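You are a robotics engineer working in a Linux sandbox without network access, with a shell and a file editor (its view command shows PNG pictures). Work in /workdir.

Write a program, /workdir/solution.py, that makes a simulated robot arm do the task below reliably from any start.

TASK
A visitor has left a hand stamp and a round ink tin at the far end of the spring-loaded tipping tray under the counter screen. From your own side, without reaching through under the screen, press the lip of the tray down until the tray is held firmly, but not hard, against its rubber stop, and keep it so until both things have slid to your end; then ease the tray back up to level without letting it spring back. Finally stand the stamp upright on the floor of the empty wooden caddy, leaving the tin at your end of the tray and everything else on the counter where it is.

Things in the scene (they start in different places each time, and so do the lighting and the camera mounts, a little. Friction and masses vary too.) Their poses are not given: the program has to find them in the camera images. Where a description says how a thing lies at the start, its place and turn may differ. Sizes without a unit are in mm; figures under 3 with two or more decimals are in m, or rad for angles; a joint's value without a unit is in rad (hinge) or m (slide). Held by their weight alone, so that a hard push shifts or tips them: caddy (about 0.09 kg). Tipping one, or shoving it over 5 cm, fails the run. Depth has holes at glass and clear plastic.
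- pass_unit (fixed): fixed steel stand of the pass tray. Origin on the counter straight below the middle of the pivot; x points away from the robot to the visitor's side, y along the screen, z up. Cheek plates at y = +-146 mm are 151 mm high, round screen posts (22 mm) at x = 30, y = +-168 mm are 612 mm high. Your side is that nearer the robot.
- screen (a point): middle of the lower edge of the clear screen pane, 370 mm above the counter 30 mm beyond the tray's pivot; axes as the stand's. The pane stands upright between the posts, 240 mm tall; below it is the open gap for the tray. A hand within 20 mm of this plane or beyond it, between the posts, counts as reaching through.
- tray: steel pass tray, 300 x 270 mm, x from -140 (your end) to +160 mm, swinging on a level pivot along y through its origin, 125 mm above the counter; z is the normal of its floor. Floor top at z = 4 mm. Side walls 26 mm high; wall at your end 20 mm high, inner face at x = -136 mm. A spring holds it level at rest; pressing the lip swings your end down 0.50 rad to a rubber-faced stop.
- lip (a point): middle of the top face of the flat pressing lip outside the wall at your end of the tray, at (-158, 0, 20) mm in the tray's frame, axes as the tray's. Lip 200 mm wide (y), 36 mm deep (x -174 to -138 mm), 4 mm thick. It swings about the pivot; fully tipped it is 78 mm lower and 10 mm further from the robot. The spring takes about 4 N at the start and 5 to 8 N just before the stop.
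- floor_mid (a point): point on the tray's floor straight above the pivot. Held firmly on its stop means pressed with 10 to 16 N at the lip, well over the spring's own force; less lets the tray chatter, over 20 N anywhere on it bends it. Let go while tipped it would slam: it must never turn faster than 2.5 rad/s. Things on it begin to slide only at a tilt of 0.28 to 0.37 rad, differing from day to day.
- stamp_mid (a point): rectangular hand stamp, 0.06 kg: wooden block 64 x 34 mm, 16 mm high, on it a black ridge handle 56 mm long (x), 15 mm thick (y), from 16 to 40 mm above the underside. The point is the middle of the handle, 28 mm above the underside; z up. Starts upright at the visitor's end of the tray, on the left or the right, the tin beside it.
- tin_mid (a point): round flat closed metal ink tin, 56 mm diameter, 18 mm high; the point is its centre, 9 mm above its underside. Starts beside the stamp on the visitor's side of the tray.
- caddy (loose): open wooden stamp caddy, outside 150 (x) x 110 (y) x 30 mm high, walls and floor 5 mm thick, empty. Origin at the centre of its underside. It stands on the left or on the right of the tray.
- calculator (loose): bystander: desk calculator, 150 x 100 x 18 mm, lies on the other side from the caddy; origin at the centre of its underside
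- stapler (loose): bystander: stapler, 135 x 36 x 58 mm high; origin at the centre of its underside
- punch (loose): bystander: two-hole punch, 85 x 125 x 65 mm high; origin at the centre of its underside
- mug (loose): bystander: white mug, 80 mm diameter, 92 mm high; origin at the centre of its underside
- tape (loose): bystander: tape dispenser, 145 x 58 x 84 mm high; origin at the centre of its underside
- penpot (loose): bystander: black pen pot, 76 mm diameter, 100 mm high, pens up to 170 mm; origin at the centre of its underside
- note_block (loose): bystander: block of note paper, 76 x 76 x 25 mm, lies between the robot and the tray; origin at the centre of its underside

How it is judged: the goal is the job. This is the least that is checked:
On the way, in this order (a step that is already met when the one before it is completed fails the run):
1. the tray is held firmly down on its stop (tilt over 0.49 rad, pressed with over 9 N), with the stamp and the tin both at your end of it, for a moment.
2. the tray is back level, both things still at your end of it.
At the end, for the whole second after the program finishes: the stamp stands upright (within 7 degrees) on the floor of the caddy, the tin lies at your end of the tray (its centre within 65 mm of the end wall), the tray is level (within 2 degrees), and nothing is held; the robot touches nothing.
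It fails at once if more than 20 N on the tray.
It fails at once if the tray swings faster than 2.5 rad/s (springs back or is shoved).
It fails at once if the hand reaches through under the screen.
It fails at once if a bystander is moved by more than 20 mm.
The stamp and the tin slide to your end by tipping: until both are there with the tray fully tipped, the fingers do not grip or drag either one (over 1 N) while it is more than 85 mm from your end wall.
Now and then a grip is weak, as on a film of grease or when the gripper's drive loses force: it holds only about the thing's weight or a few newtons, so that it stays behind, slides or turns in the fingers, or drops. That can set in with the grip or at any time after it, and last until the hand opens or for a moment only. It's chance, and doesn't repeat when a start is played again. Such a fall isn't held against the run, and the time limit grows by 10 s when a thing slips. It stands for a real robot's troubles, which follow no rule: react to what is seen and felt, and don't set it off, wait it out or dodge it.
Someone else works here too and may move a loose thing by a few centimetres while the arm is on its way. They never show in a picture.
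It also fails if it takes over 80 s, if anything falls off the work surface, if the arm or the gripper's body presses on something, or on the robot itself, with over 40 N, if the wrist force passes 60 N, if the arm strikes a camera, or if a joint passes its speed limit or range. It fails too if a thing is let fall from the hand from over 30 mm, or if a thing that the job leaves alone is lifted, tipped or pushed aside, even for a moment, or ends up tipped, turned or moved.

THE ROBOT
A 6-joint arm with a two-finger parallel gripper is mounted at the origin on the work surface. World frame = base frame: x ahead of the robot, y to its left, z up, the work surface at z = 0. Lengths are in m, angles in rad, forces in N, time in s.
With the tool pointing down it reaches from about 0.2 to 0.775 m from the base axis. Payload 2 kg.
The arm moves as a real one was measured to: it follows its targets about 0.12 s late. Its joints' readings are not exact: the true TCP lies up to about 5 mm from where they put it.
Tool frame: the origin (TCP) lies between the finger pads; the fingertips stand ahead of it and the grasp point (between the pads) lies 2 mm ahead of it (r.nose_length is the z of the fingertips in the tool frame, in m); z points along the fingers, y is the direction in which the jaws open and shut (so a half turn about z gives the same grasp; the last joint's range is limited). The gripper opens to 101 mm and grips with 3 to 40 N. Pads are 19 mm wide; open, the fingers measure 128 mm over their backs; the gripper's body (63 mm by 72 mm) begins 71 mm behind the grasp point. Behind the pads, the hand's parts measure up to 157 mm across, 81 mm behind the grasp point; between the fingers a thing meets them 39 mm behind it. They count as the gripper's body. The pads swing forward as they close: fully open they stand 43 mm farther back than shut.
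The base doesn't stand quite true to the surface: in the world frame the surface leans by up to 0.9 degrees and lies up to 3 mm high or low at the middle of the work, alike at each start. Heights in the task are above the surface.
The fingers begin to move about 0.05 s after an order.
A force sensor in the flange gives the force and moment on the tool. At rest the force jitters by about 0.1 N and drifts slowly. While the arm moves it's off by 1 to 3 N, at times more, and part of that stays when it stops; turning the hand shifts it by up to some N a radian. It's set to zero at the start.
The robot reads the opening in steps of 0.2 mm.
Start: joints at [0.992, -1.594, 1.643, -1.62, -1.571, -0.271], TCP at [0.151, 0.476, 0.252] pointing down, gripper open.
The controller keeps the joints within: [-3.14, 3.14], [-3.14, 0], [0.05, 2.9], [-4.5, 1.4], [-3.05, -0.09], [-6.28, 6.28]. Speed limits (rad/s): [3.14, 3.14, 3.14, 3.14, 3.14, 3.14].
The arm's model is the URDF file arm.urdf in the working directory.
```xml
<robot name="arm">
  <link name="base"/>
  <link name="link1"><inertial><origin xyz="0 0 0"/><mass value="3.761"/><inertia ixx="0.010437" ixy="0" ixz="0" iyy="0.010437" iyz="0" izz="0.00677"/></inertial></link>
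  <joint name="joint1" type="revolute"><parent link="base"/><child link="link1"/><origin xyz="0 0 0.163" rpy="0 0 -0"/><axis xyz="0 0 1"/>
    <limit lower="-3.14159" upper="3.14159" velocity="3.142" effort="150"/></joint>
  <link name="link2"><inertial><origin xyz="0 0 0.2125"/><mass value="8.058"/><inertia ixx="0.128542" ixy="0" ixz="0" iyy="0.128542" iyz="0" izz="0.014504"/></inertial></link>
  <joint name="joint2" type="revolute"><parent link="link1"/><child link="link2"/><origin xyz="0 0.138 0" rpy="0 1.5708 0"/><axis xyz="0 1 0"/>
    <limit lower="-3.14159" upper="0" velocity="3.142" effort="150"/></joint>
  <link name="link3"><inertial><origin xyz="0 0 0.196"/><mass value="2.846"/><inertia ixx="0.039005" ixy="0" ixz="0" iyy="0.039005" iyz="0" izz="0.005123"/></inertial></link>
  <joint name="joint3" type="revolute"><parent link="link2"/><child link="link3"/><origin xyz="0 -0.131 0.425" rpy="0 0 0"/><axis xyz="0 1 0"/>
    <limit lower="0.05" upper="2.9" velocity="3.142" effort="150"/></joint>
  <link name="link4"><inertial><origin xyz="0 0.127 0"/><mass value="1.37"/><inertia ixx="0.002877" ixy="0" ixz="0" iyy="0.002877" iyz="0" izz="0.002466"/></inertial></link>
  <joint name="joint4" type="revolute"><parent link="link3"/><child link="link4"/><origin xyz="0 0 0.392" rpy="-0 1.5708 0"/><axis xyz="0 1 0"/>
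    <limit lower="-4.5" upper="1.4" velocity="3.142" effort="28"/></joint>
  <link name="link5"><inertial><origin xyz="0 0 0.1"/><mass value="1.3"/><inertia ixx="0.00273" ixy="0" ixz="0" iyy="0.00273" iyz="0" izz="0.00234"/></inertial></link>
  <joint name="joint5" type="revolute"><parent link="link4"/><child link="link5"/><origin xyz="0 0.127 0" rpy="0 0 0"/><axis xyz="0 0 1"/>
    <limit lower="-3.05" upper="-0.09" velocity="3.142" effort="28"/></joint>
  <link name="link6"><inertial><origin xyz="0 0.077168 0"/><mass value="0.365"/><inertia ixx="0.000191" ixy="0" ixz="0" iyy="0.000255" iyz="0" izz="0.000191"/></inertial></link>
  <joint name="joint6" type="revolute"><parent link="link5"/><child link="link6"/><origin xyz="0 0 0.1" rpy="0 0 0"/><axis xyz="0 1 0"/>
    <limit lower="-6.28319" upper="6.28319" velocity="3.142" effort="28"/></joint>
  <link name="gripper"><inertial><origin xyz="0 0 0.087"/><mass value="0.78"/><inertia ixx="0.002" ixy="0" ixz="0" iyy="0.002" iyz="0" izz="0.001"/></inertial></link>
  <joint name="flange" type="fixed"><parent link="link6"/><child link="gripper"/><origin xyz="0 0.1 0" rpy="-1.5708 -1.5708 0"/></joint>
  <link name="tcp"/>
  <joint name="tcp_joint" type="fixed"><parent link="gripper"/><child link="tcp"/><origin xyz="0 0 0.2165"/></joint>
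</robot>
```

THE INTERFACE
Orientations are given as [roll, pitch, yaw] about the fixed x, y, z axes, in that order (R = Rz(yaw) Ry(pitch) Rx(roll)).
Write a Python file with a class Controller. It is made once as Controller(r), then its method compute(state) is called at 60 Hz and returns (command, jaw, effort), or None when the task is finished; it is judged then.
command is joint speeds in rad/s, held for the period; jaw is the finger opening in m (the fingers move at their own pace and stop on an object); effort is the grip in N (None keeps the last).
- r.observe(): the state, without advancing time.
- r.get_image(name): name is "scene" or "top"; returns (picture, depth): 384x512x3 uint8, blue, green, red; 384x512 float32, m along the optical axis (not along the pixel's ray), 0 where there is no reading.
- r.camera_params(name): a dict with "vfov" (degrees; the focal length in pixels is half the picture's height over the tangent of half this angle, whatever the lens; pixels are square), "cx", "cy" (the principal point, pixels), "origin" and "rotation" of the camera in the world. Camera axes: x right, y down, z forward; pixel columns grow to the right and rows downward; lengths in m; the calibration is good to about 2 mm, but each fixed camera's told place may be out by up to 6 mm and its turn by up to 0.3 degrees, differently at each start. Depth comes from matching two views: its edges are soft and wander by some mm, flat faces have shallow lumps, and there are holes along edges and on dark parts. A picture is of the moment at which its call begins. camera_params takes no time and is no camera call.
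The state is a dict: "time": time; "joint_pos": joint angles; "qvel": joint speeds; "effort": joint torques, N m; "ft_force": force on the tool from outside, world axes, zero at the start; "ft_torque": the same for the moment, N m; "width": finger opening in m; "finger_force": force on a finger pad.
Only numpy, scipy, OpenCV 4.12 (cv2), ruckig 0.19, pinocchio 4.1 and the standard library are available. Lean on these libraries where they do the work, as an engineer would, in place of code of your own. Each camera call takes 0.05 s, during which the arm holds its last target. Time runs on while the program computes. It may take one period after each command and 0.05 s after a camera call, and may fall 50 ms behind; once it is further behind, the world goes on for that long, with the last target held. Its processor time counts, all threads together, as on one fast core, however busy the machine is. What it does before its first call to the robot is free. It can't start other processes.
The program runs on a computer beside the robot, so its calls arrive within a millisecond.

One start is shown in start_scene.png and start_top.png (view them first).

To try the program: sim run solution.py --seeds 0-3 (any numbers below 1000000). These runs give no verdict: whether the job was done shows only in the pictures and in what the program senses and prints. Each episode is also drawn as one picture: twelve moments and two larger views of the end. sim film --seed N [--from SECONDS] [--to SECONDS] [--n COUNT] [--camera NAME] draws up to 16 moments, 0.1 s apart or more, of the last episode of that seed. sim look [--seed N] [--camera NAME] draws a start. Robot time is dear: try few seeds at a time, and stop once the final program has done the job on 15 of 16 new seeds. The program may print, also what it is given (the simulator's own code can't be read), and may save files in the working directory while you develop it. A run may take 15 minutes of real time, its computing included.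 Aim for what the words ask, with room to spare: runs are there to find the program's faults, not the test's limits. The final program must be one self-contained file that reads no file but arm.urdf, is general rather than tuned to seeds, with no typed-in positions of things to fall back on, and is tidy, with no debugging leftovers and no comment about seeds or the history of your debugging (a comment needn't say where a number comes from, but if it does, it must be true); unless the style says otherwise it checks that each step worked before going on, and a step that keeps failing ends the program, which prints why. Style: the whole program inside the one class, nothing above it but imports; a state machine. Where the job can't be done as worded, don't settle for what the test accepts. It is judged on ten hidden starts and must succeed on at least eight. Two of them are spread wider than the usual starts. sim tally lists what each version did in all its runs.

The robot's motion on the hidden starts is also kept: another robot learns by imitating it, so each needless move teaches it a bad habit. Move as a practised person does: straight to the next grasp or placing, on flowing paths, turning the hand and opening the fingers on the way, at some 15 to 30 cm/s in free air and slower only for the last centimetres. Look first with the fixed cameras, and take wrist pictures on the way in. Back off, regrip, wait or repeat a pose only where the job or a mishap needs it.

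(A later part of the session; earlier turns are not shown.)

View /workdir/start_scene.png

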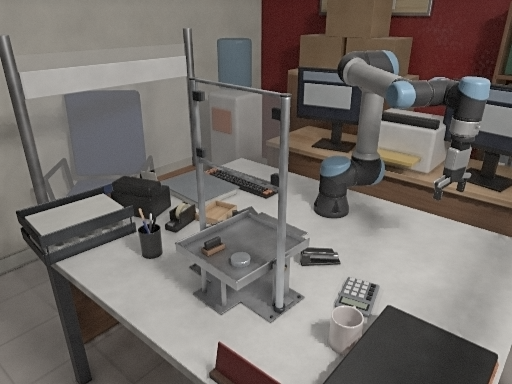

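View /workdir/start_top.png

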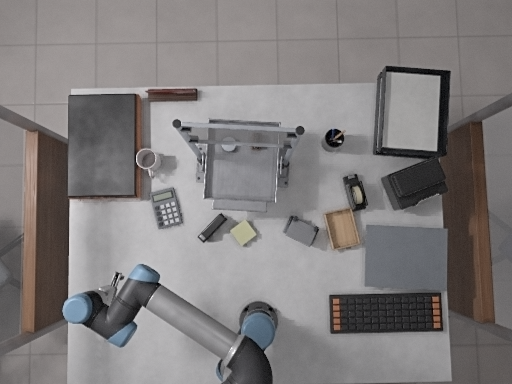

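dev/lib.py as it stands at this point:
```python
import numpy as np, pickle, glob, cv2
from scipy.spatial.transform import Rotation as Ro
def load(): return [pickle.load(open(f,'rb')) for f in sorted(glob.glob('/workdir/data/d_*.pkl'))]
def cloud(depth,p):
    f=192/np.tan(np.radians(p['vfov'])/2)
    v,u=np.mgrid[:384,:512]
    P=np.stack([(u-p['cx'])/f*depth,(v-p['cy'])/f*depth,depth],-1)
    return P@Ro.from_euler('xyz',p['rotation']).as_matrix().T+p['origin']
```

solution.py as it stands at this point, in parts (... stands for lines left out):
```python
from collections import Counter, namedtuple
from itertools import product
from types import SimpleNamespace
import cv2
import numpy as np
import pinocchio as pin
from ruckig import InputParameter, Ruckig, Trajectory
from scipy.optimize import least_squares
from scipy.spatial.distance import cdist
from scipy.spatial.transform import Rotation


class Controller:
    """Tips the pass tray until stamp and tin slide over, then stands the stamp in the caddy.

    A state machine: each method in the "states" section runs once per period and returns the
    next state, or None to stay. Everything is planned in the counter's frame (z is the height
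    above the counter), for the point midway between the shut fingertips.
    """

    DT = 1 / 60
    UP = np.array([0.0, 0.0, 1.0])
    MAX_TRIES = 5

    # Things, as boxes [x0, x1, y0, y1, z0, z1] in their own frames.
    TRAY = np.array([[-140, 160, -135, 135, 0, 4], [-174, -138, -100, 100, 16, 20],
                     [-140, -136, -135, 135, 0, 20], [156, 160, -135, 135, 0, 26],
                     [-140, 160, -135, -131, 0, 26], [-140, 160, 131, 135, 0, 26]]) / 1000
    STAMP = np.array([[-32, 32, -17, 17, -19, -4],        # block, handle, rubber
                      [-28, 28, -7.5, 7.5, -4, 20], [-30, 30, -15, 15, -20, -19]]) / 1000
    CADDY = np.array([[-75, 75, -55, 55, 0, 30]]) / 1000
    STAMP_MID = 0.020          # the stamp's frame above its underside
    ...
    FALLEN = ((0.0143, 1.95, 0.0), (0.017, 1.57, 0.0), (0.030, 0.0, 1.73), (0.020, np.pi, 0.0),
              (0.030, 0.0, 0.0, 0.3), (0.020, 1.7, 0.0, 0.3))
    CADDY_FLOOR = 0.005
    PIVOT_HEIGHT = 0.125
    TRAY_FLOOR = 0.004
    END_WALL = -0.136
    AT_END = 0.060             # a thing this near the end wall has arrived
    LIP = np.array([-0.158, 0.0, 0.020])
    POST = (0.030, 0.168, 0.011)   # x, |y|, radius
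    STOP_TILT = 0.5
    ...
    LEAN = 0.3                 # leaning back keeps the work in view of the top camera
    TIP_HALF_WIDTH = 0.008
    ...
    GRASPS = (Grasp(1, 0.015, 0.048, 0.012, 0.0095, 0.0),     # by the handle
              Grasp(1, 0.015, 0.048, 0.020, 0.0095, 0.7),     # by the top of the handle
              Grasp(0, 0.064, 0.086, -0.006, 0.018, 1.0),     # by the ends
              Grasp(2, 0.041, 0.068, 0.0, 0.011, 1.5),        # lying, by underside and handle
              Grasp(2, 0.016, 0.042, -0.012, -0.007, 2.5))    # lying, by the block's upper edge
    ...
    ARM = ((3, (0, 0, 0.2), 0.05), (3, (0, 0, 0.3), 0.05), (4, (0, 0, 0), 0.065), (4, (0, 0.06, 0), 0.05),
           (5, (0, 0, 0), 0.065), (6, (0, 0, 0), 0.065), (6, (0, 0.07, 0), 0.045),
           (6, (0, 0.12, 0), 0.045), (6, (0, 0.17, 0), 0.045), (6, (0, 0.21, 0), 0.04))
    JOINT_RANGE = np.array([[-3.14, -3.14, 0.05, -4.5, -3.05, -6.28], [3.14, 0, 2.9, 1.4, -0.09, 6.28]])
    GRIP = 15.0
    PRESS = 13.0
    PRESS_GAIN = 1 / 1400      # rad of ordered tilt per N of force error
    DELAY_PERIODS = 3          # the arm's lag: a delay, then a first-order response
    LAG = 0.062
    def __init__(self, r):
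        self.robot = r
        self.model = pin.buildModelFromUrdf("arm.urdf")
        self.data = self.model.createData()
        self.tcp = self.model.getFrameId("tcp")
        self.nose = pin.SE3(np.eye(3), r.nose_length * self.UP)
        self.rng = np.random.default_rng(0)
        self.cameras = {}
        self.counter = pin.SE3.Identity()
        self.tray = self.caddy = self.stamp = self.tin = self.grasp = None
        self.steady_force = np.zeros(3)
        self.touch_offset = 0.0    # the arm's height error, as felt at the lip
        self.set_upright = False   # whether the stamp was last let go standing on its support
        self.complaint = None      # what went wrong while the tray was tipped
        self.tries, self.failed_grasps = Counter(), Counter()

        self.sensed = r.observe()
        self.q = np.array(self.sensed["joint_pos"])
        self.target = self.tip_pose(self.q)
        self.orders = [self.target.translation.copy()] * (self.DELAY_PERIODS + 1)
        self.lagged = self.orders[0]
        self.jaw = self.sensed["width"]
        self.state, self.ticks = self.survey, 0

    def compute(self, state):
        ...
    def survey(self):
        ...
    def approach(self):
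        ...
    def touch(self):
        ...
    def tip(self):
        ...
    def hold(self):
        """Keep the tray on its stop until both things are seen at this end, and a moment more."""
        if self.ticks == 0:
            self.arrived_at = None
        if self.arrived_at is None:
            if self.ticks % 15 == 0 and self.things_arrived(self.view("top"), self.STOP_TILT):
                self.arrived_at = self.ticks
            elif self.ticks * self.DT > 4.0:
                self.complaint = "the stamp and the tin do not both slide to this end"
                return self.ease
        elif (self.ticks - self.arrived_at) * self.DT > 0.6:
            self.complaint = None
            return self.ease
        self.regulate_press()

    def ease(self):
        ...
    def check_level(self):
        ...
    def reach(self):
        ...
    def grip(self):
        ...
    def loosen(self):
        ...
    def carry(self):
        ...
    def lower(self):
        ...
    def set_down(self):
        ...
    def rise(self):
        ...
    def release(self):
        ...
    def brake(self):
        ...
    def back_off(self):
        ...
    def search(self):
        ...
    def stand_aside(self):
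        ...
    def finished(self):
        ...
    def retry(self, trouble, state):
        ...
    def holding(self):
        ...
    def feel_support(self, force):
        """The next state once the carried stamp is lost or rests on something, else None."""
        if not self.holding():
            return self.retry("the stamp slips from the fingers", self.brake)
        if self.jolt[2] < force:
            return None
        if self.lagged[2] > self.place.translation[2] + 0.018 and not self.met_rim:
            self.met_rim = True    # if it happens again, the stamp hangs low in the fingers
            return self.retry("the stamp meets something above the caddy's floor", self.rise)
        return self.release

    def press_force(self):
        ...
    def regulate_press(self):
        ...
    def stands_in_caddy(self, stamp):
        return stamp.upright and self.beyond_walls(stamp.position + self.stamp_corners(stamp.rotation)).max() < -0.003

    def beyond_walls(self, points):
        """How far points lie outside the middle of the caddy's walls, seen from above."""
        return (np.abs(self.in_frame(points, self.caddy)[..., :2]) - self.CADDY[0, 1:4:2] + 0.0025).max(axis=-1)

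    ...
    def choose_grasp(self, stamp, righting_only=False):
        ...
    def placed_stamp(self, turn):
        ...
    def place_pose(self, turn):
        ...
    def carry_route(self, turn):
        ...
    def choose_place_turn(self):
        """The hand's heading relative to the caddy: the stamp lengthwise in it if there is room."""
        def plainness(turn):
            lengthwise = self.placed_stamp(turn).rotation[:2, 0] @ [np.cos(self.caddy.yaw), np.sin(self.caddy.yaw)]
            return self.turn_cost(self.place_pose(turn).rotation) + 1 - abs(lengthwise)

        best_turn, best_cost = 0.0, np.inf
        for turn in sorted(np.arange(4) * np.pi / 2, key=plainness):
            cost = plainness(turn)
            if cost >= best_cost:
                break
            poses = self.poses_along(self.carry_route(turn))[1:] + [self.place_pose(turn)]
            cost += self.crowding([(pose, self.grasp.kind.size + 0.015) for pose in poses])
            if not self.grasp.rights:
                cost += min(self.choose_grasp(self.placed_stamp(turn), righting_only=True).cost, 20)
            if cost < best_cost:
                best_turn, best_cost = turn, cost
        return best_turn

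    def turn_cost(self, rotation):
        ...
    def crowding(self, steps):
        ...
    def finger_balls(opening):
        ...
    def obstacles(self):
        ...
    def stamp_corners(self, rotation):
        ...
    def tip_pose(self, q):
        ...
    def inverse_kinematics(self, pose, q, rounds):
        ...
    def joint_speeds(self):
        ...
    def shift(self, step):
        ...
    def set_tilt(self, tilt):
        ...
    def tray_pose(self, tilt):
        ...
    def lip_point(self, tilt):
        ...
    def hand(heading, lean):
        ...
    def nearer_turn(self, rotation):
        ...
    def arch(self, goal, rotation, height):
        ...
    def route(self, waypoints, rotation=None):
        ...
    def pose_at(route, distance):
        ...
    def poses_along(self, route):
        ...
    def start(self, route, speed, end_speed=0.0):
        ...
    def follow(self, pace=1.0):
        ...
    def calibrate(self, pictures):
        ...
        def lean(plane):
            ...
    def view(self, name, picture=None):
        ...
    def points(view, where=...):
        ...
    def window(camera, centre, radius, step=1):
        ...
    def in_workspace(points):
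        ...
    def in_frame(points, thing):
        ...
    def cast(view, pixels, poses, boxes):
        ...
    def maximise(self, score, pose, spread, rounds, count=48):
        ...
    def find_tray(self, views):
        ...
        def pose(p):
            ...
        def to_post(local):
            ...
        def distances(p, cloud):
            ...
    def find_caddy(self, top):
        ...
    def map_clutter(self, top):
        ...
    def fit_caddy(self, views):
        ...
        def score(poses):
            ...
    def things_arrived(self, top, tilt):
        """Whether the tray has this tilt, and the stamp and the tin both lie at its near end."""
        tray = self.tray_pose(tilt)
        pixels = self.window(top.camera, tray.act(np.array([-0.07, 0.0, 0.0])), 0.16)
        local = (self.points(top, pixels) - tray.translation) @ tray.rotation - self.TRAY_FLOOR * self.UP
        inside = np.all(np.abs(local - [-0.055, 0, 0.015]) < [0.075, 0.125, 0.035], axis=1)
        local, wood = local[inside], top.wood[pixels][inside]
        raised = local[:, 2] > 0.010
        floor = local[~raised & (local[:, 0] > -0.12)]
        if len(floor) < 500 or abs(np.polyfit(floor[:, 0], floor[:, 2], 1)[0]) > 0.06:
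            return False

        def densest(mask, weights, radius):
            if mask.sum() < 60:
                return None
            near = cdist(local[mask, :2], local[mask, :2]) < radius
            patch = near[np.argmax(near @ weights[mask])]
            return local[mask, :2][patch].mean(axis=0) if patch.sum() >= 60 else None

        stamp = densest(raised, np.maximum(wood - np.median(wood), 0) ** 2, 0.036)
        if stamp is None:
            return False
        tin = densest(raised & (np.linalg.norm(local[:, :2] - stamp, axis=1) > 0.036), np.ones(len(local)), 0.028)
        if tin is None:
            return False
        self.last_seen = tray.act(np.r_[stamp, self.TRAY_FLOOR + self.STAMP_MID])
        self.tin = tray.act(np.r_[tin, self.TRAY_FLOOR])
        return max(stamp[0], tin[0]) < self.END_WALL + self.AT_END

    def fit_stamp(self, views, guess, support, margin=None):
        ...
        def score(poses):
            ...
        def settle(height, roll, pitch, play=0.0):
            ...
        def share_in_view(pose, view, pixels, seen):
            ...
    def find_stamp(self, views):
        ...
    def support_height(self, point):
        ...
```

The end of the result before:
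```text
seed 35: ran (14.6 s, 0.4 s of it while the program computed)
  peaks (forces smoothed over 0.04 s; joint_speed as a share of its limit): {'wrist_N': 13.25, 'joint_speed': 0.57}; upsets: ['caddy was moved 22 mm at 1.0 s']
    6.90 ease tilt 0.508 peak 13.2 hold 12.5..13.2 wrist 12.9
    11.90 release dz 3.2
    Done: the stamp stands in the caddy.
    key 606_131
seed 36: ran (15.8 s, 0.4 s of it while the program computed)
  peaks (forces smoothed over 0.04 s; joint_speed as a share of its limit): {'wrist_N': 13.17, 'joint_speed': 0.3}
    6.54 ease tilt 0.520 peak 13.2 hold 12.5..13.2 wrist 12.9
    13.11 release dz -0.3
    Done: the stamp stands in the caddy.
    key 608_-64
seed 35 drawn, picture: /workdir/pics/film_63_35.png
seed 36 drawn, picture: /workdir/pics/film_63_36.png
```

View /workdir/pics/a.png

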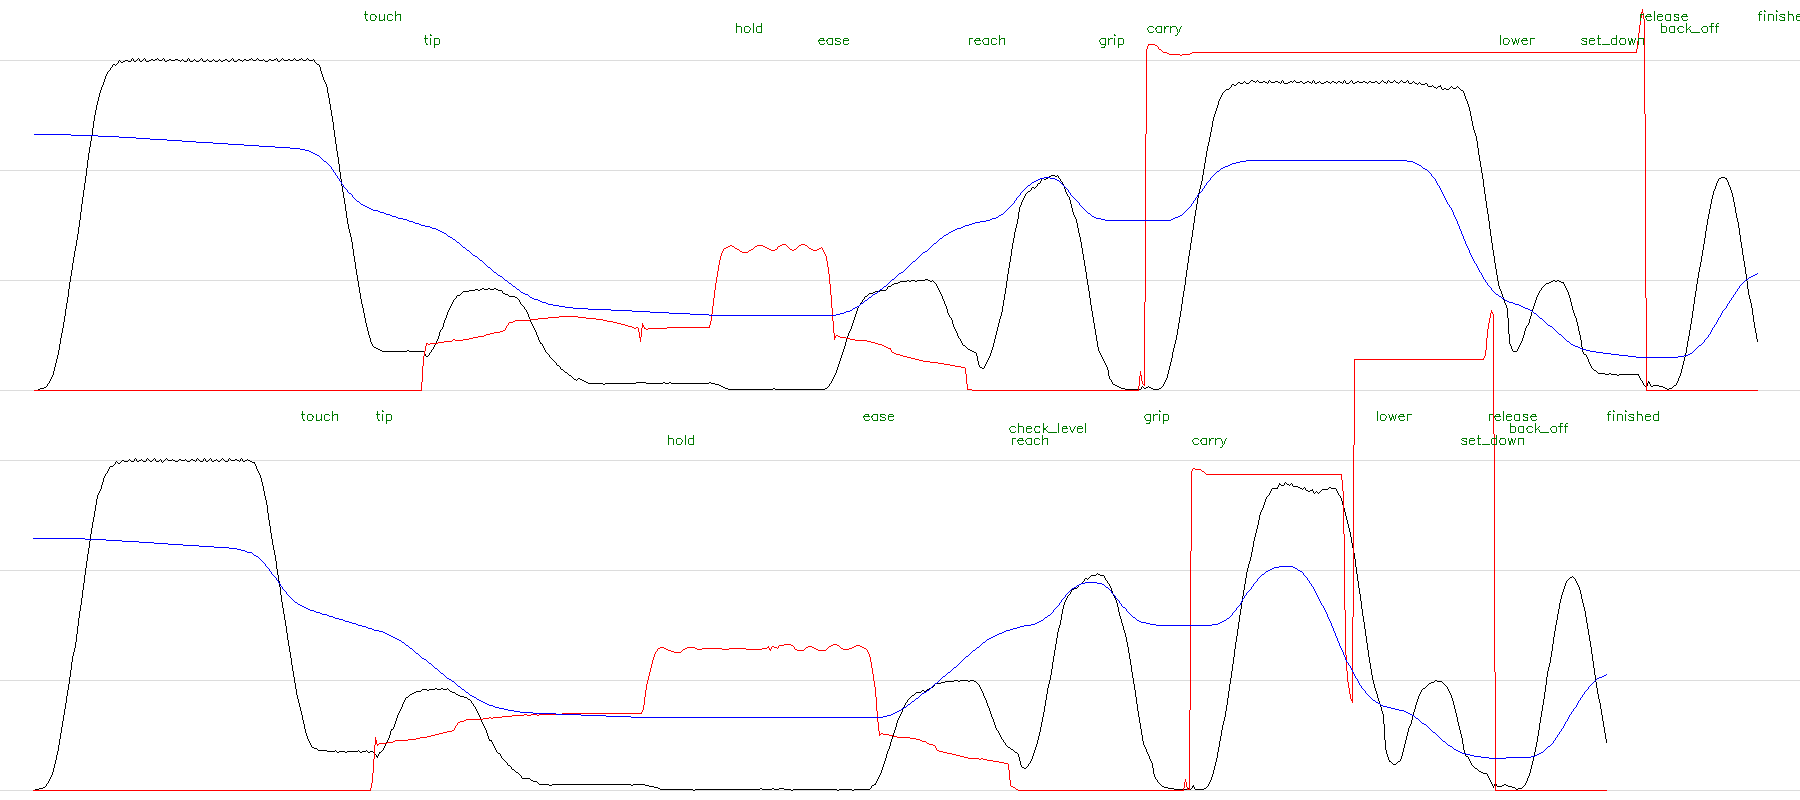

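```bash
cd /workdir/dev; python - <<'E'
from lib import *
np.set_printoptions(precision=1,suppress=True,linewidth=200)
L=pickle.load(open('../data/r_606_131.pkl','rb'))['log']
for l in L[::2]:
    if 10.65<l[0]<10.95:print('%.2f'%l[0],l[1],l[3]*1e3,l[4],'%.1f %.1f'%(l[5]*1e3,l[6]))
M={}
for f in glob.glob('../data/r_*.pkl')+glob.glob('../data/old/r_*.pkl'):
    L=pickle.load(open(f,'rb'))['log'];s=np.zeros(3);m={};n=0
    for i,l in enumerate(L):
        j=l[4]-s;s+=.1*j
        if l[1] in('brake','release'):break
        n=n+1 if i and l[1]==L[i-1][1] else 0
        if l[1]=='reach' and n>10:m['reach']=max(m.get('reach',0),np.linalg.norm(j))
        if l[1]=='lower':m['lower']=max(m.get('lower',0),j[2])
    for k in m:M.setdefault(k,[]).append(m[k])
for k in M:print(k,np.sort(M[k]))
E
```

```text
10.68 carry [425.7 312.5 141.5] [-4.5  2.6 -1.5] 14.3 14.4
10.72 carry [424.9 313.8 132.7] [-3.8  3.  -0.6] 14.3 14.4
10.75 carry [424.4 314.6 124. ] [-3.4  2.8 -1.6] 14.5 13.3
10.78 carry [424.  315.  115.8] [-3.5  2.1 -1.6] 14.9 5.1
10.82 carry [423.8 315.3 108.2] [-4.3  1.6 -0.8] 14.9 4.0
10.85 carry [423.6 315.4 101.3] [-3.5  1.6 -1.8] 14.1 19.6
10.88 carry [423.5 315.4  95.3] [-3.7  2.3 -2.7] 14.1 19.6
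10.92 carry [423.4 315.4  90.1] [-3.1  2.1 -1.5] 14.1 19.6
reach [1.9 1.9 1.9 1.9 2.  2.  2.  2.  2.  2.1 2.1 2.1 2.2 2.2 2.2 2.2 2.3 2.3 2.3 2.3 2.4 2.4 2.4 2.4 2.4 2.4 2.4 2.6 2.6 2.6 2.6 2.8 2.8 2.8 3. ]
lower [0.9 0.9 1.  1.  1.  1.1 1.1 1.1 1.1 1.2 1.2 1.3 1.5 1.5]
```

```bash
cd /workdir; python - <<'E'
s=open('/workdir/solution.py').read()
def rep(a,b):
    global s
    assert s.count(a)==1,(s.count(a),a); s=s.replace(a,b)
rep("self.ticks * self.DT > 4.0","self.ticks * self.DT > 7.0")
rep('''        return stamp.upright and self.beyond_walls(stamp.position + self.stamp_corners(stamp.rotation)).max() < -0.003''',
'''        corners = stamp.position + self.stamp_corners(stamp.rotation)
        return stamp.upright and self.beyond_walls(corners).max() < -0.003''')
rep('''        return (np.abs(self.in_frame(points, self.caddy)[..., :2]) - self.CADDY[0, 1:4:2] + 0.0025).max(axis=-1)''',
'''        walls = self.CADDY[0, 1:4:2] - 0.0025
        return (np.abs(self.in_frame(points, self.caddy)[..., :2]) - walls).max(axis=-1)''')
rep('''        def plainness(turn):
            lengthwise = self.placed_stamp(turn).rotation[:2, 0] @ [np.cos(self.caddy.yaw), np.sin(self.caddy.yaw)]
''','''        length = np.array([np.cos(self.caddy.yaw), np.sin(self.caddy.yaw), 0.0])

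        def plainness(turn):
            lengthwise = self.placed_stamp(turn).rotation[:, 0] @ length
''')
rep('''        tin = densest(raised & (np.linalg.norm(local[:, :2] - stamp, axis=1) > 0.036), np.ones(len(local)), 0.028)''',
'''        apart = np.linalg.norm(local[:, :2] - stamp, axis=1) > 0.036
        tin = densest(raised & apart, np.ones(len(local)), 0.028)''')
rep('''        if self.lagged[2] > self.place.translation[2] + 0.018 and not self.met_rim:
            self.met_rim = True    # if it happens again, the stamp hangs low in the fingers
''','''        if self.lagged[2] > self.place.translation[2] + (0.030 if self.met_rim else 0.018):
            self.met_rim = True    # the same contact after a fresh look means the stamp hangs low
''')
rep('''    A state machine: each method in the "states" section runs once per period and returns the
    next state, or None to stay. Everything''','''    A state machine: each method in the "states" section runs once per period and returns the
    next state, or None to stay. The usual course is survey, approach, touch, tip, hold, ease,
    check_level, reach, grip, carry, lower, set_down, release, back_off, search, finished;
    the other states deal with mishaps.

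    Everything''')
rep('''is planned in the counter's frame (z is the height
    above the counter), for the point midway between the shut fingertips.''','''is planned in the counter's frame (z is the height above the counter), for the
    point midway between the shut fingertips.''')
rep("        self.orders = [self.target.translation.copy()] * (self.DELAY_PERIODS + 1)\n        self.lagged = self.orders[0]\n",
    "        self.orders = [self.target.translation.copy()] * (self.DELAY_PERIODS + 1)\n        self.lagged = self.orders[0]    # where the orders so far have brought the fingertips\n")
open('/workdir/solution.py','w').write(s)
E
sed -n '478,$p' solution.py; sim run solution.py --seeds 100-107
```

```text
            worst = max(worst, (radii - np.sqrt(squared.min(axis=1, initial=1.0))).max())
        return 1000 * worst

    @staticmethod
    def finger_balls(opening):
        """Balls [x, y, z, radius] around the fingers and their links, in the fingertips' frame."""
        half = opening / 2
        set_back = 0.055 - np.sqrt(0.055 ** 2 - (half + 0.0035) ** 2)    # the pads swing on the links
        finger = ((half + 0.005, -0.009 - set_back, 0.009), (half + 0.008, -0.030 - set_back, 0.011),
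                  (half + 0.015, -0.053 - set_back, 0.015), (half / 2 + 0.02, -0.085 - set_back / 2, 0.018))
        return np.array([[0, side * y, z, radius] for side in (-1, 1) for y, z, radius in finger]
                        + [[0, 0, -0.1, 0.03]])

    def obstacles(self):
        """Tops of all that is to be kept clear of; each point stands for the column below it."""
        along = np.linspace(-1, 1, 21)
        rim = np.array([p for a, b in product(along, (-1, 1)) for p in ([a, b, 1], [b, a, 1])])
        rim = rim * self.CADDY[0, 1::2] @ pin.rpy.rpyToMatrix(0.0, 0.0, self.caddy.yaw).T
        tin = [[r * np.cos(a), r * np.sin(a), 0.018] for r in (0.012, 0.028) for a in np.pi * along]
        return np.vstack([self.clutter, self.caddy.position + rim, self.tin + tin])

    def stamp_corners(self, rotation):
        return np.array([p for box in self.STAMP for p in product(*box.reshape(3, 2))]) @ rotation.T

    # ------------------------------------------------------------------ motion

    def tip_pose(self, q):
        pin.framesForwardKinematics(self.model, self.data, q)
        return self.counter.actInv(self.data.oMf[self.tcp] * self.nose)

    def inverse_kinematics(self, pose, q, rounds):
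        tcp_pose = pose * self.nose.inverse()
        for _ in range(rounds):
            twist = pin.log6((self.tip_pose(q) * self.nose.inverse()).actInv(tcp_pose)).vector
            step = np.linalg.solve(pin.computeFrameJacobian(self.model, self.data, q, self.tcp), twist)
            q = q + step / max(1.0, np.abs(step).max() / 0.6)
        return q

    def joint_speeds(self):
        """Speeds that take the joint targets to the wanted pose within this period."""
        speeds = (self.inverse_kinematics(self.target, self.q, rounds=3) - self.q) / self.DT
        speeds /= max(1.0, np.abs(speeds).max() / 2.5)
        self.q += speeds * self.DT
        self.orders = self.orders[1:] + [self.target.translation.copy()]
        self.lagged = self.lagged + (self.orders[0] - self.lagged) * (1 - np.exp(-self.DT / self.LAG))
        return speeds

    def shift(self, step):
        self.target.translation = self.target.translation + step

    def set_tilt(self, tilt):
        self.tilt = tilt
        self.target.translation = self.lip_point(tilt)

    def tray_pose(self, tilt):
        return pin.SE3(pin.rpy.rpyToMatrix(0.0, -tilt, self.tray.yaw), self.tray.position)

    def lip_point(self, tilt):
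        """Where the fingertips are when their lower edge rests on the lip at this tilt."""
        edge = self.TIP_HALF_WIDTH * abs(np.sin(tilt - self.LEAN))
        return self.tray_pose(tilt).act(self.LIP + edge * self.UP) + self.touch_offset * self.UP

    @staticmethod
    def hand(heading, lean):
        """Rotation of a hand that points down and leans back from the heading, jaws across it."""
        return pin.rpy.rpyToMatrix(np.pi, -lean, heading)

    def nearer_turn(self, rotation):
        """The rotation or its half turn about the fingers, whichever is nearer the present one."""
        if np.trace((self.target.rotation.T @ rotation)[:2, :2]) < 0:
            return rotation @ np.diag([-1.0, -1.0, 1.0])
        return rotation

    def arch(self, goal, rotation, height):
        """A route up to a safe height, across, and down; higher if the hand has far to turn."""
        here = self.target.translation
        if np.linalg.norm(pin.log3(self.target.rotation.T @ rotation)) > 0.8:
            height = max(height, 0.21)
        waypoints = [np.array([goal[0], goal[1], height]), goal]
        if here[2] < height - 0.005:
            waypoints.insert(0, np.array([here[0], here[1], height]))
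        return self.route(waypoints, rotation)

    def route(self, waypoints, rotation=None):
        """A path with rounded corners; the hand turns between its straight first and last parts."""
        points = np.array([self.target.translation, *waypoints])
        u = np.linspace(0, 1, 25)[:, None]
        path = [points[:1]]
        for i in range(1, len(points) - 1):
            ends = []
            for j in (i - 1, i + 1):
                leg = points[j] - points[i]
                share = 0.7 if j in (0, len(points) - 1) else 0.5
                ends.append(points[i] + leg * min(share, 0.10 / max(np.linalg.norm(leg), 1e-6)))
            path.append((1 - u) ** 2 * ends[0] + 2 * u * (1 - u) * points[i] + u ** 2 * ends[1])
        path = np.vstack(path + [points[-1:]])
        arc = np.r_[0, np.cumsum(np.linalg.norm(np.diff(path, axis=0), axis=1))]
        first = self.target.rotation.copy()
        return SimpleNamespace(
            path=path, arc=arc, first=first,
            turn=np.zeros(3) if rotation is None else pin.log3(first.T @ rotation),
            turning=(arc[1] if len(points) > 3 else 0.0, arc[-2] if len(points) > 2 else arc[-1]))

    @staticmethod
    def pose_at(route, distance):
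        share = np.interp(distance, route.turning, (0.0, 1.0))
        return pin.SE3(route.first @ pin.exp3(route.turn * share ** 2 * (3 - 2 * share)),
                       np.array([np.interp(distance, route.arc, axis) for axis in route.path.T]))

    def poses_along(self, route):
        return [self.pose_at(route, distance) for distance in np.linspace(0, route.arc[-1], 10)[1:]]

    def start(self, route, speed, end_speed=0.0):
        """Time a route with limited jerk, from the present speed along it."""
        angle = np.linalg.norm(route.turn)
        if angle > 0.05:
            speed = min(speed, max(1.1 * (route.turning[1] - route.turning[0]) / angle, 0.02))
        direction = (route.path[1] - route.path[0]) / max(route.arc[1], 1e-6)
        present_speed = (self.orders[-1] - self.orders[-2]) @ direction / self.DT
        limits = InputParameter(1)
        limits.current_position, limits.target_position = [0.0], [route.arc[-1]]
        limits.current_velocity = [float(np.clip(present_speed, 0.0, speed))]
        limits.target_velocity = [min(end_speed, speed)]
        limits.max_velocity, limits.max_acceleration, limits.max_jerk = [speed], [0.8], [6.0]
        self.under_way, self.timing, self.clock = route, Trajectory(1), 0.0
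        Ruckig(1).calculate(limits, self.timing)

    def follow(self, pace=1.0):
        """Advance one period along the route; True once it has been run through."""
        if self.clock >= self.timing.duration:
            return True
        self.clock += pace * self.DT
        self.target = self.pose_at(self.under_way, self.timing.at_time(self.clock)[0][0])
        return False

    # ------------------------------------------------------------------ cameras

    def calibrate(self, pictures):
        """Take the counter as the mean of the planes both cameras see, and level each on it."""
        planes = {}
        for name, (colour, depth) in pictures.items():
            told = self.robot.camera_params(name)
            focal = depth.shape[0] / 2 / np.tan(np.radians(told["vfov"]) / 2)
            v, u = np.indices(depth.shape, dtype=np.float32)
            rays = np.dstack([(u - told["cx"]) / focal, (v - told["cy"]) / focal, np.ones_like(u)])
            camera = SimpleNamespace(focal=focal, centre=np.array([told["cx"], told["cy"]]), rays=rays,
                                     rotation=Rotation.from_euler("xyz", told["rotation"]).as_matrix(),
                                     origin=np.array(told["origin"]))
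            points = (rays * depth[..., None])[::3, ::3] @ camera.rotation.T + camera.origin
            on_counter = self.in_workspace(points) & (np.abs(points[..., 2]) < 0.03)
            design = np.dstack([points[..., :2], np.ones(points.shape[:2])])
            for tolerance in (0.012, 0.008, 0.008, 0.008):
                plane = np.linalg.lstsq(design[on_counter], points[on_counter, 2], rcond=None)[0]
                on_counter &= np.abs(design @ plane - points[..., 2]) < tolerance
            camera.white = np.median(colour[::3, ::3][on_counter], axis=0).astype(np.float32)
            self.cameras[name], planes[name] = camera, plane

        def lean(plane):
            return Rotation.align_vectors([[-plane[0], -plane[1], 1.0]], [self.UP])[0].as_matrix()

        mean = np.mean(list(planes.values()), axis=0)
        self.counter = pin.SE3(lean(mean), mean[2] * self.UP)
        for name, camera in self.cameras.items():
            height = camera.origin[2] - planes[name] @ [*camera.origin[:2], 1.0]
            camera.origin = np.r_[self.counter.actInv(camera.origin)[:2], height]
            camera.rotation = lean(planes[name]).T @ camera.rotation
            camera.rays = (camera.rays @ camera.rotation.T).astype(np.float32)

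    def view(self, name, picture=None):
        """A picture as maps of depth, height, brightness and wood colour (about 1 on the caddy)."""
        colour, depth = picture or self.robot.get_image(name)
        camera = self.cameras[name]
        depth = np.where(depth > 0, depth, np.float32(np.nan))
        blue, green, red = (channel / white for channel, white in zip(cv2.split(colour), camera.white))
        total = blue + green + red + 0.05
        return SimpleNamespace(camera=camera, depth=depth, brightness=total / 3,
                               height=depth * camera.rays[..., 2] + np.float32(camera.origin[2]),
                               wood=np.minimum((red - blue) / 0.14, (red - green) / 0.065) / total)

    @staticmethod
    def points(view, where=...):
        return view.camera.rays[where] * view.depth[where][..., None] + view.camera.origin

    @staticmethod
    def window(camera, centre, radius, step=1):
        """Row and column indices of the pixels that see a ball around a point."""
        local = camera.rotation.T @ (centre - camera.origin)
        u, v = camera.centre + camera.focal * local[:2] / local[2]
        size = camera.focal * radius / local[2]
        rows, columns = np.mgrid[int(v - size):int(v + size) + 1:step, int(u - size):int(u + size) + 1:step]
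        keep = ((np.hypot(rows - v, columns - u) < size) & (rows >= 0) & (columns >= 0)
                & (rows < camera.rays.shape[0]) & (columns < camera.rays.shape[1]))
        return rows[keep], columns[keep]

    @staticmethod
    def in_workspace(points):
        return (np.abs(points[..., 0] - 0.52) < 0.38) & (np.abs(points[..., 1]) < 0.62)

    @staticmethod
    def in_frame(points, thing):
        return (points - thing.position) @ pin.rpy.rpyToMatrix(0.0, 0.0, thing.yaw)

    @staticmethod
    def cast(view, pixels, poses, boxes):
        """Depth at which each pixel's ray meets each box, for each pose [x, y, z, roll, pitch, yaw]."""
        rotations = Rotation.from_euler("xyz", poses[:, 3:]).as_matrix().astype(np.float32)
        origins = np.einsum("ni,nij->nj", view.camera.origin - poses[:, :3], rotations)
        inverse = 1 / (rotations.transpose(0, 2, 1) @ view.camera.rays[pixels].T + np.float32(1e-9))
        depths = []
        for box in boxes:
            low, high = ((box[k::2] - origins).astype(np.float32)[..., None] * inverse for k in (0, 1))
            near, far = np.minimum(low, high).max(axis=1), np.maximum(low, high).min(axis=1)
            depths.append(np.where(near < far, near, np.inf))
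        return depths

    def maximise(self, score, pose, spread, rounds, count=48):
        """Cross-entropy search for the pose with the best score."""
        spread = np.array(spread, float)
        for _ in range(rounds):
            poses = pose + spread * self.rng.standard_normal((count, 6))
            best = poses[np.argsort(score(poses))[-count // 6:]]
            spread = 0.6 * best.std(axis=0) + 0.4 * spread
            pose = best.mean(axis=0)
        return pose, score(pose[None])[0]

    # ------------------------------------------------------------------ finding things

    def find_tray(self, views):
        """Fit the tray in each view; use the mean, and shift each camera to agree with it."""
        clouds = [self.points(view, view.height > self.PIVOT_HEIGHT - 0.01) for view in views]
        level = np.vstack(clouds)
        level = level[self.in_workspace(level) & (np.abs(level[:, 1]) < 0.45)
                      & (level[:, 2] < self.PIVOT_HEIGHT + 0.03)]
        cell = 0.005
        cells = np.round(level[:, :2] / cell).astype(int) + [0, 130]
        plan = np.zeros((260, 200), np.uint8)
        plan[cells[:, 1], cells[:, 0]] = 1
        plan = cv2.morphologyEx(plan, cv2.MORPH_CLOSE, np.ones((3, 3)))
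        plan = cv2.morphologyEx(plan, cv2.MORPH_OPEN, cv2.getStructuringElement(cv2.MORPH_ELLIPSE, (9, 9)))
        outlines = cv2.findContours(plan, cv2.RETR_EXTERNAL, cv2.CHAIN_APPROX_SIMPLE)[0]
        if not outlines:
            return False
        (x, y), _, angle = cv2.minAreaRect(max(outlines, key=cv2.contourArea))
        guess = np.array([x * cell + 0.007, (y - 130) * cell, np.radians((angle + 45) % 90 - 45)])

        def pose(p):
            return SimpleNamespace(position=np.array([p[0], p[1], self.PIVOT_HEIGHT]), yaw=p[2])

        def to_post(local):
            return np.hypot(local[:, 0] - self.POST[0], np.abs(local[:, 1]) - self.POST[1]) - self.POST[2]

        def distances(p, cloud):
            local = self.in_frame(cloud, pose(p))
            low, high = self.TRAY[:, 0::2], self.TRAY[:, 1::2]
            beyond = np.maximum(low - local[:, None], local[:, None] - high)
            to_box = np.linalg.norm(np.maximum(beyond, 0), axis=2) + np.minimum(beyond.max(axis=2), 0)
            return np.minimum(to_box.min(axis=1), to_post(local))

        fits = []
        for cloud in clouds:
            for step in (7, 2):
                local = self.in_frame(cloud, pose(guess))
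                tray = np.all(np.abs(local - [0, 0, 0.0175]) < [0.2, 0.145, 0.0175], axis=1)
                posts = (to_post(local) < 0.025) & (np.abs(local[:, 2] - 0.135) < 0.095)
                near = cloud[tray | posts][::step]
                if len(near) < 100:
                    return False
                fit = least_squares(distances, guess, args=(near,), loss="cauchy", f_scale=0.004,
                                    x_scale=[1, 1, 5], xtol=2e-4)
                guess = fit.x
            if np.mean(np.abs(fit.fun) < 0.008) < 0.75:
                return False
            fits.append(guess)
        if np.any(np.abs(fits[0] - fits[1]) > [0.03, 0.03, 0.06]):
            return False
        mean = np.mean(fits, axis=0)
        for view, fit in zip(views, fits):
            view.camera.origin[:2] += (mean - fit)[:2]
        self.tray = pose(mean)
        return True

    def find_caddy(self, top):
        """The caddy is the largest broad patch of wood colour low on the counter."""
        points = self.points(top)
        wood = (top.wood > 0.25) & (np.abs(top.height - 0.015) < 0.03) & self.in_workspace(points)
        mask = cv2.morphologyEx(wood.astype(np.uint8), cv2.MORPH_CLOSE, np.ones((3, 3)))
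        count, labels, stats, _ = cv2.connectedComponentsWithStats(
            cv2.morphologyEx(mask, cv2.MORPH_OPEN, np.ones((11, 11))))
        if count < 2:
            return False
        patch = wood & (labels == 1 + np.argmax(stats[1:, cv2.CC_STAT_AREA]))
        (x, y), (a, b), angle = cv2.minAreaRect(points[patch][:, :2].astype(np.float32))
        self.caddy = SimpleNamespace(position=np.array([x, y, 0.0]), yaw=np.radians(angle + 90 * (b > a)))
        self.caddy_wood = float(np.median(top.wood[patch]))
        return self.fit_caddy([top])

    def map_clutter(self, top):
        """Keep the top points of what stands on the counter, the tray's walls, and the screen's space."""
        points = self.points(top)[::2, ::2]
        heights = cv2.medianBlur(np.nan_to_num(top.height), 3)[::2, ::2]
        keep = self.in_workspace(points) & (heights > 0.015) & (heights < 0.2)
        keep &= np.abs(points[..., 2] - heights) < 0.012
        keep &= self.beyond_walls(points) > 0.012
        keep &= np.any(np.abs(self.in_frame(points, self.tray)[..., :2]) > [0.14, 0.135], axis=2)
        along = np.linspace(-1, 1, 37)
        tray = ([[0.14 * a, side * 0.133, 0.03] for a in along for side in (-1, 1)]
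                + [[self.END_WALL, 0.135 * a, 0.02] for a in along]
                + [[0.14 * a, 0.135 * b, 0.0] for a in along[::2] for b in along[::2]]
                + [[0.008, 0.18 * a, 0.5] for a in along])
        pose = self.tray_pose(0.0)
        self.clutter = np.vstack([np.dstack([points[..., :2], heights])[keep],
                                  tray @ pose.rotation.T + pose.translation])

    def fit_caddy(self, views):
        """Fit the caddy's outline to the wood colour near its last pose, ignoring what is hidden."""
        evidence = []
        for view in views:
            pixels = self.window(view.camera, self.caddy.position, 0.15, step=2)
            wood = np.clip(4 * view.wood[pixels] / self.caddy_wood - 2, -1, 1)
            evidence.append((view, pixels, np.where(view.height[pixels] < 0.045, wood, 0)))

        def score(poses):
            return sum(np.isfinite(self.cast(view, pixels, poses, self.CADDY)[0]) @ wood
                       for view, pixels, wood in evidence)

        start = np.r_[self.caddy.position, 0, 0, self.caddy.yaw]
        pose, best = self.maximise(score, start, [0.02, 0.02, 0, 0, 0, 0.12], rounds=10, count=72)
        if best < 60:
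            return False
        if best > 1.03 * score(start[None])[0]:
            self.caddy = SimpleNamespace(position=pose[:3], yaw=pose[5])
        return True

    def things_arrived(self, top, tilt):
        """Whether the tray has this tilt, and the stamp and the tin both lie at its near end."""
        tray = self.tray_pose(tilt)
        pixels = self.window(top.camera, tray.act(np.array([-0.07, 0.0, 0.0])), 0.16)
        local = (self.points(top, pixels) - tray.translation) @ tray.rotation - self.TRAY_FLOOR * self.UP
        inside = np.all(np.abs(local - [-0.055, 0, 0.015]) < [0.075, 0.125, 0.035], axis=1)
        local, wood = local[inside], top.wood[pixels][inside]
        raised = local[:, 2] > 0.010
        floor = local[~raised & (local[:, 0] > -0.12)]
        if len(floor) < 500 or abs(np.polyfit(floor[:, 0], floor[:, 2], 1)[0]) > 0.06:
            return False

        def densest(mask, weights, radius):
            if mask.sum() < 60:
                return None
            near = cdist(local[mask, :2], local[mask, :2]) < radius
            patch = near[np.argmax(near @ weights[mask])]
            return local[mask, :2][patch].mean(axis=0) if patch.sum() >= 60 else None

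        stamp = densest(raised, np.maximum(wood - np.median(wood), 0) ** 2, 0.036)
        if stamp is None:
            return False
        apart = np.linalg.norm(local[:, :2] - stamp, axis=1) > 0.036
        tin = densest(raised & apart, np.ones(len(local)), 0.028)
        if tin is None:
            return False
        self.last_seen = tray.act(np.r_[stamp, self.TRAY_FLOOR + self.STAMP_MID])
        self.tin = tray.act(np.r_[tin, self.TRAY_FLOOR])
        return max(stamp[0], tin[0]) < self.END_WALL + self.AT_END

    def fit_stamp(self, views, guess, support, margin=None):
        """Fit the stamp's boxes to height and colour near a guess, on a support of given height.

        Given a margin, fallen and leaning poses are tried too; they must fit better by that share.
        """
        evidence = []
        for view in views:
            pixels = self.window(view.camera, guess, 0.06)
            wood, brightness = view.wood[pixels], view.brightness[pixels]
            dark = np.clip(3 - 4 * brightness / np.median(brightness), -0.5, 0.5)
            wooden = np.clip((wood - np.median(wood) - 0.15) / 0.2, -1, 1)
            if np.median(wood) > 0.5 * self.caddy_wood:    # in the caddy, colour says little
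                wooden = np.maximum(wooden, dark / 2)
            seen, before = view.height[pixels], view.camera.first_heights[pixels]
            clutter = (before > support + 0.012) & (np.abs(seen - before) < 0.01)
            evidence.append((view, pixels, seen, wooden, dark, np.where(clutter, 0.0, np.inf)))

        def score(poses):
            total = 0
            for view, pixels, seen, wooden, dark, most in evidence:
                depths = self.cast(view, pixels, poses, self.STAMP)
                depth = np.min(depths, axis=0)
                height = view.camera.origin[2] + depth * view.camera.rays[pixels][:, 2]
                shape = np.nan_to_num(np.abs(seen - support) - np.abs(seen - height), neginf=0) / 0.012
                gain = np.minimum(shape + np.where(depth == depths[0], wooden, dark), most)
                total += np.where(np.isfinite(depth) & ~(seen > height + 0.02), gain, 0).sum(axis=1)
            return total

        def settle(height, roll, pitch, play=0.0):
            starts = np.array([[guess[0], guess[1], support + height, roll, pitch, yaw]
                               for yaw in np.linspace(0, 2 * np.pi, 24, endpoint=False)])
            spread = [0.007, 0.007, 0.02 * play, play, play, 0.2]
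            pose, value = self.maximise(score, starts[np.argmax(score(starts))], spread, 12 if play else 7)
            corners = pose[:3] + self.stamp_corners(pin.rpy.rpyToMatrix(*pose[3:]))
            if play:
                return pose, value * (0.87 if corners[:, 2].min() > support - 0.008 else 0.0)
            beyond = self.beyond_walls(corners)
            through_wall = support < 0.02 and beyond.min() < -0.004 and beyond.max() > 0.004
            return pose, value * (0.75 if through_wall else 1.0)

        def share_in_view(pose, view, pixels, seen):
            depth = np.min(self.cast(view, pixels, pose[None], self.STAMP), axis=0)[0]
            hit = np.isfinite(depth)
            height = view.camera.origin[2] + depth[hit] * view.camera.rays[pixels][hit, 2]
            return np.sum(seen[hit] < height + 0.02) / max(hit.sum(), 1)

        pose, best = settle(self.STAMP_MID, 0.0, 0.0)
        if margin is not None:
            best *= 1 + margin
            for rest in self.FALLEN:
                other, value = settle(*rest)
                if value > best and np.cos(other[3]) * np.cos(other[4]) < np.cos(0.2):
                    pose, best = other, value
        if best < 60:
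            return None
        return SimpleNamespace(position=pose[:3], rotation=pin.rpy.rpyToMatrix(*pose[3:]),
                               upright=not pose[3:5].any(), score=best,
                               in_view=max(share_in_view(pose, *seen[:3]) for seen in evidence))

    def find_stamp(self, views):
        """Look for something new, low and partly of wood colour near where the stamp was let go."""
        guesses = []
        for view in views:
            rise = view.height - view.camera.first_heights
            points = self.points(view)
            new = ((rise > 0.008) & (rise < 0.055) & (view.height < 0.19)
                   & (np.linalg.norm(points[..., :2] - self.last_seen[:2], axis=2) < 0.25)
                   & ((np.abs(self.beyond_walls(points)) > 0.012) | (view.height > 0.036)))
            likeness = (cv2.blur(np.where(new, rise, 0), (11, 11))
                        * cv2.blur(np.where(new, np.clip(view.wood, 0, 0.5), 0), (11, 11)))
            row, column = np.unravel_index(np.argmax(likeness), likeness.shape)
            patch = np.s_[max(row - 6, 0):row + 7, max(column - 6, 0):column + 7]
            if new[patch].sum() < 15:
                continue
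            guess = points[patch][new[patch]].mean(axis=0)
            if all(np.linalg.norm(guess - other) > 0.02 for other in guesses):
                guesses.append(guess)
        margin = 0.2 if self.set_upright else 0.03
        found = [self.fit_stamp(views, guess, self.support_height(guess), margin) for guess in guesses]
        return max(filter(None, found), key=lambda stamp: stamp.score, default=None)

    def support_height(self, point):
        """Height of what lies under a point: the caddy's floor, or whatever was first seen there."""
        if self.beyond_walls(point) < 0:
            return self.CADDY_FLOOR
        top = self.cameras["top"]
        heights = top.first_heights[self.window(top, point, 0.025)]
        heights = heights[heights < 0.2]
        return float(np.median(heights)) if len(heights) else 0.0
seed 100: ran (14.87 s, 0.33 s of it while the program computed)
  peaks (forces smoothed over 0.04 s; joint_speed as a share of its limit): {'wrist_N': 13.19, 'joint_speed': 0.29}
  printed:
    Done: the stamp stands in the caddy.
seed 101: ran (14.8 s, 0.42 s of it while the program computed)
  peaks (forces smoothed over 0.04 s; joint_speed as a share of its limit): {'wrist_N': 13.03, 'joint_speed': 0.28}
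  printed:
    Done: the stamp stands in the caddy.
seed 102: ran (14.9 s, 0.33 s of it while the program computed)
  peaks (forces smoothed over 0.04 s; joint_speed as a share of its limit): {'wrist_N': 19.39, 'joint_speed': 0.31}; upsets: ['caddy was moved 26 mm at 10.1 s']
  printed:
    Done: the stamp stands in the caddy.
seed 103: ran (14.65 s, 0.33 s of it while the program computed)
  peaks (forces smoothed over 0.04 s; joint_speed as a share of its limit): {'wrist_N': 22.67, 'joint_speed': 0.29}; upsets: ['caddy was moved 18 mm at 9.9 s']
  printed:
    Done: the stamp stands in the caddy.
seed 104: ran (15.1 s, 0.33 s of it while the program computed)
  peaks (forces smoothed over 0.04 s; joint_speed as a share of its limit): {'wrist_N': 13.0, 'joint_speed': 0.27}
  printed:
    Done: the stamp stands in the caddy.
seed 105: ran (14.82 s, 0.41 s of it while the program computed)
  peaks (forces smoothed over 0.04 s; joint_speed as a share of its limit): {'wrist_N': 15.61, 'joint_speed': 0.26}; upsets: ['caddy was moved 29 mm at 10.3 s']
  printed:
    Done: the stamp stands in the caddy.
seed 106: ran (14.72 s, 0.35 s of it while the program computed)
  peaks (forces smoothed over 0.04 s; joint_speed as a share of its limit): {'wrist_N': 13.09, 'joint_speed': 0.35}
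  printed:
    Done: the stamp stands in the caddy.
seed 107: ran (15.87 s, 0.62 s of it while the program computed)
  peaks (forces smoothed over 0.04 s; joint_speed as a share of its limit): {'wrist_N': 13.02, 'joint_speed': 0.25}
  printed:
    12.8 s: the stamp cannot be seen clearly; trying again.
    Done: the stamp stands in the caddy.
seed 100 drawn, picture: /workdir/pics/film_71_100.png
seed 101 drawn, picture: /workdir/pics/film_71_101.png
seed 102 drawn, picture: /workdir/pics/film_71_102.png
seed 103 drawn, picture: /workdir/pics/film_71_103.png
seed 104 drawn, picture: /workdir/pics/film_71_104.png
seed 105 drawn, picture: /workdir/pics/film_71_105.png
seed 106 drawn, picture: /workdir/pics/film_71_106.png
seed 107 drawn, picture: /workdir/pics/film_71_107.png
8 run
```

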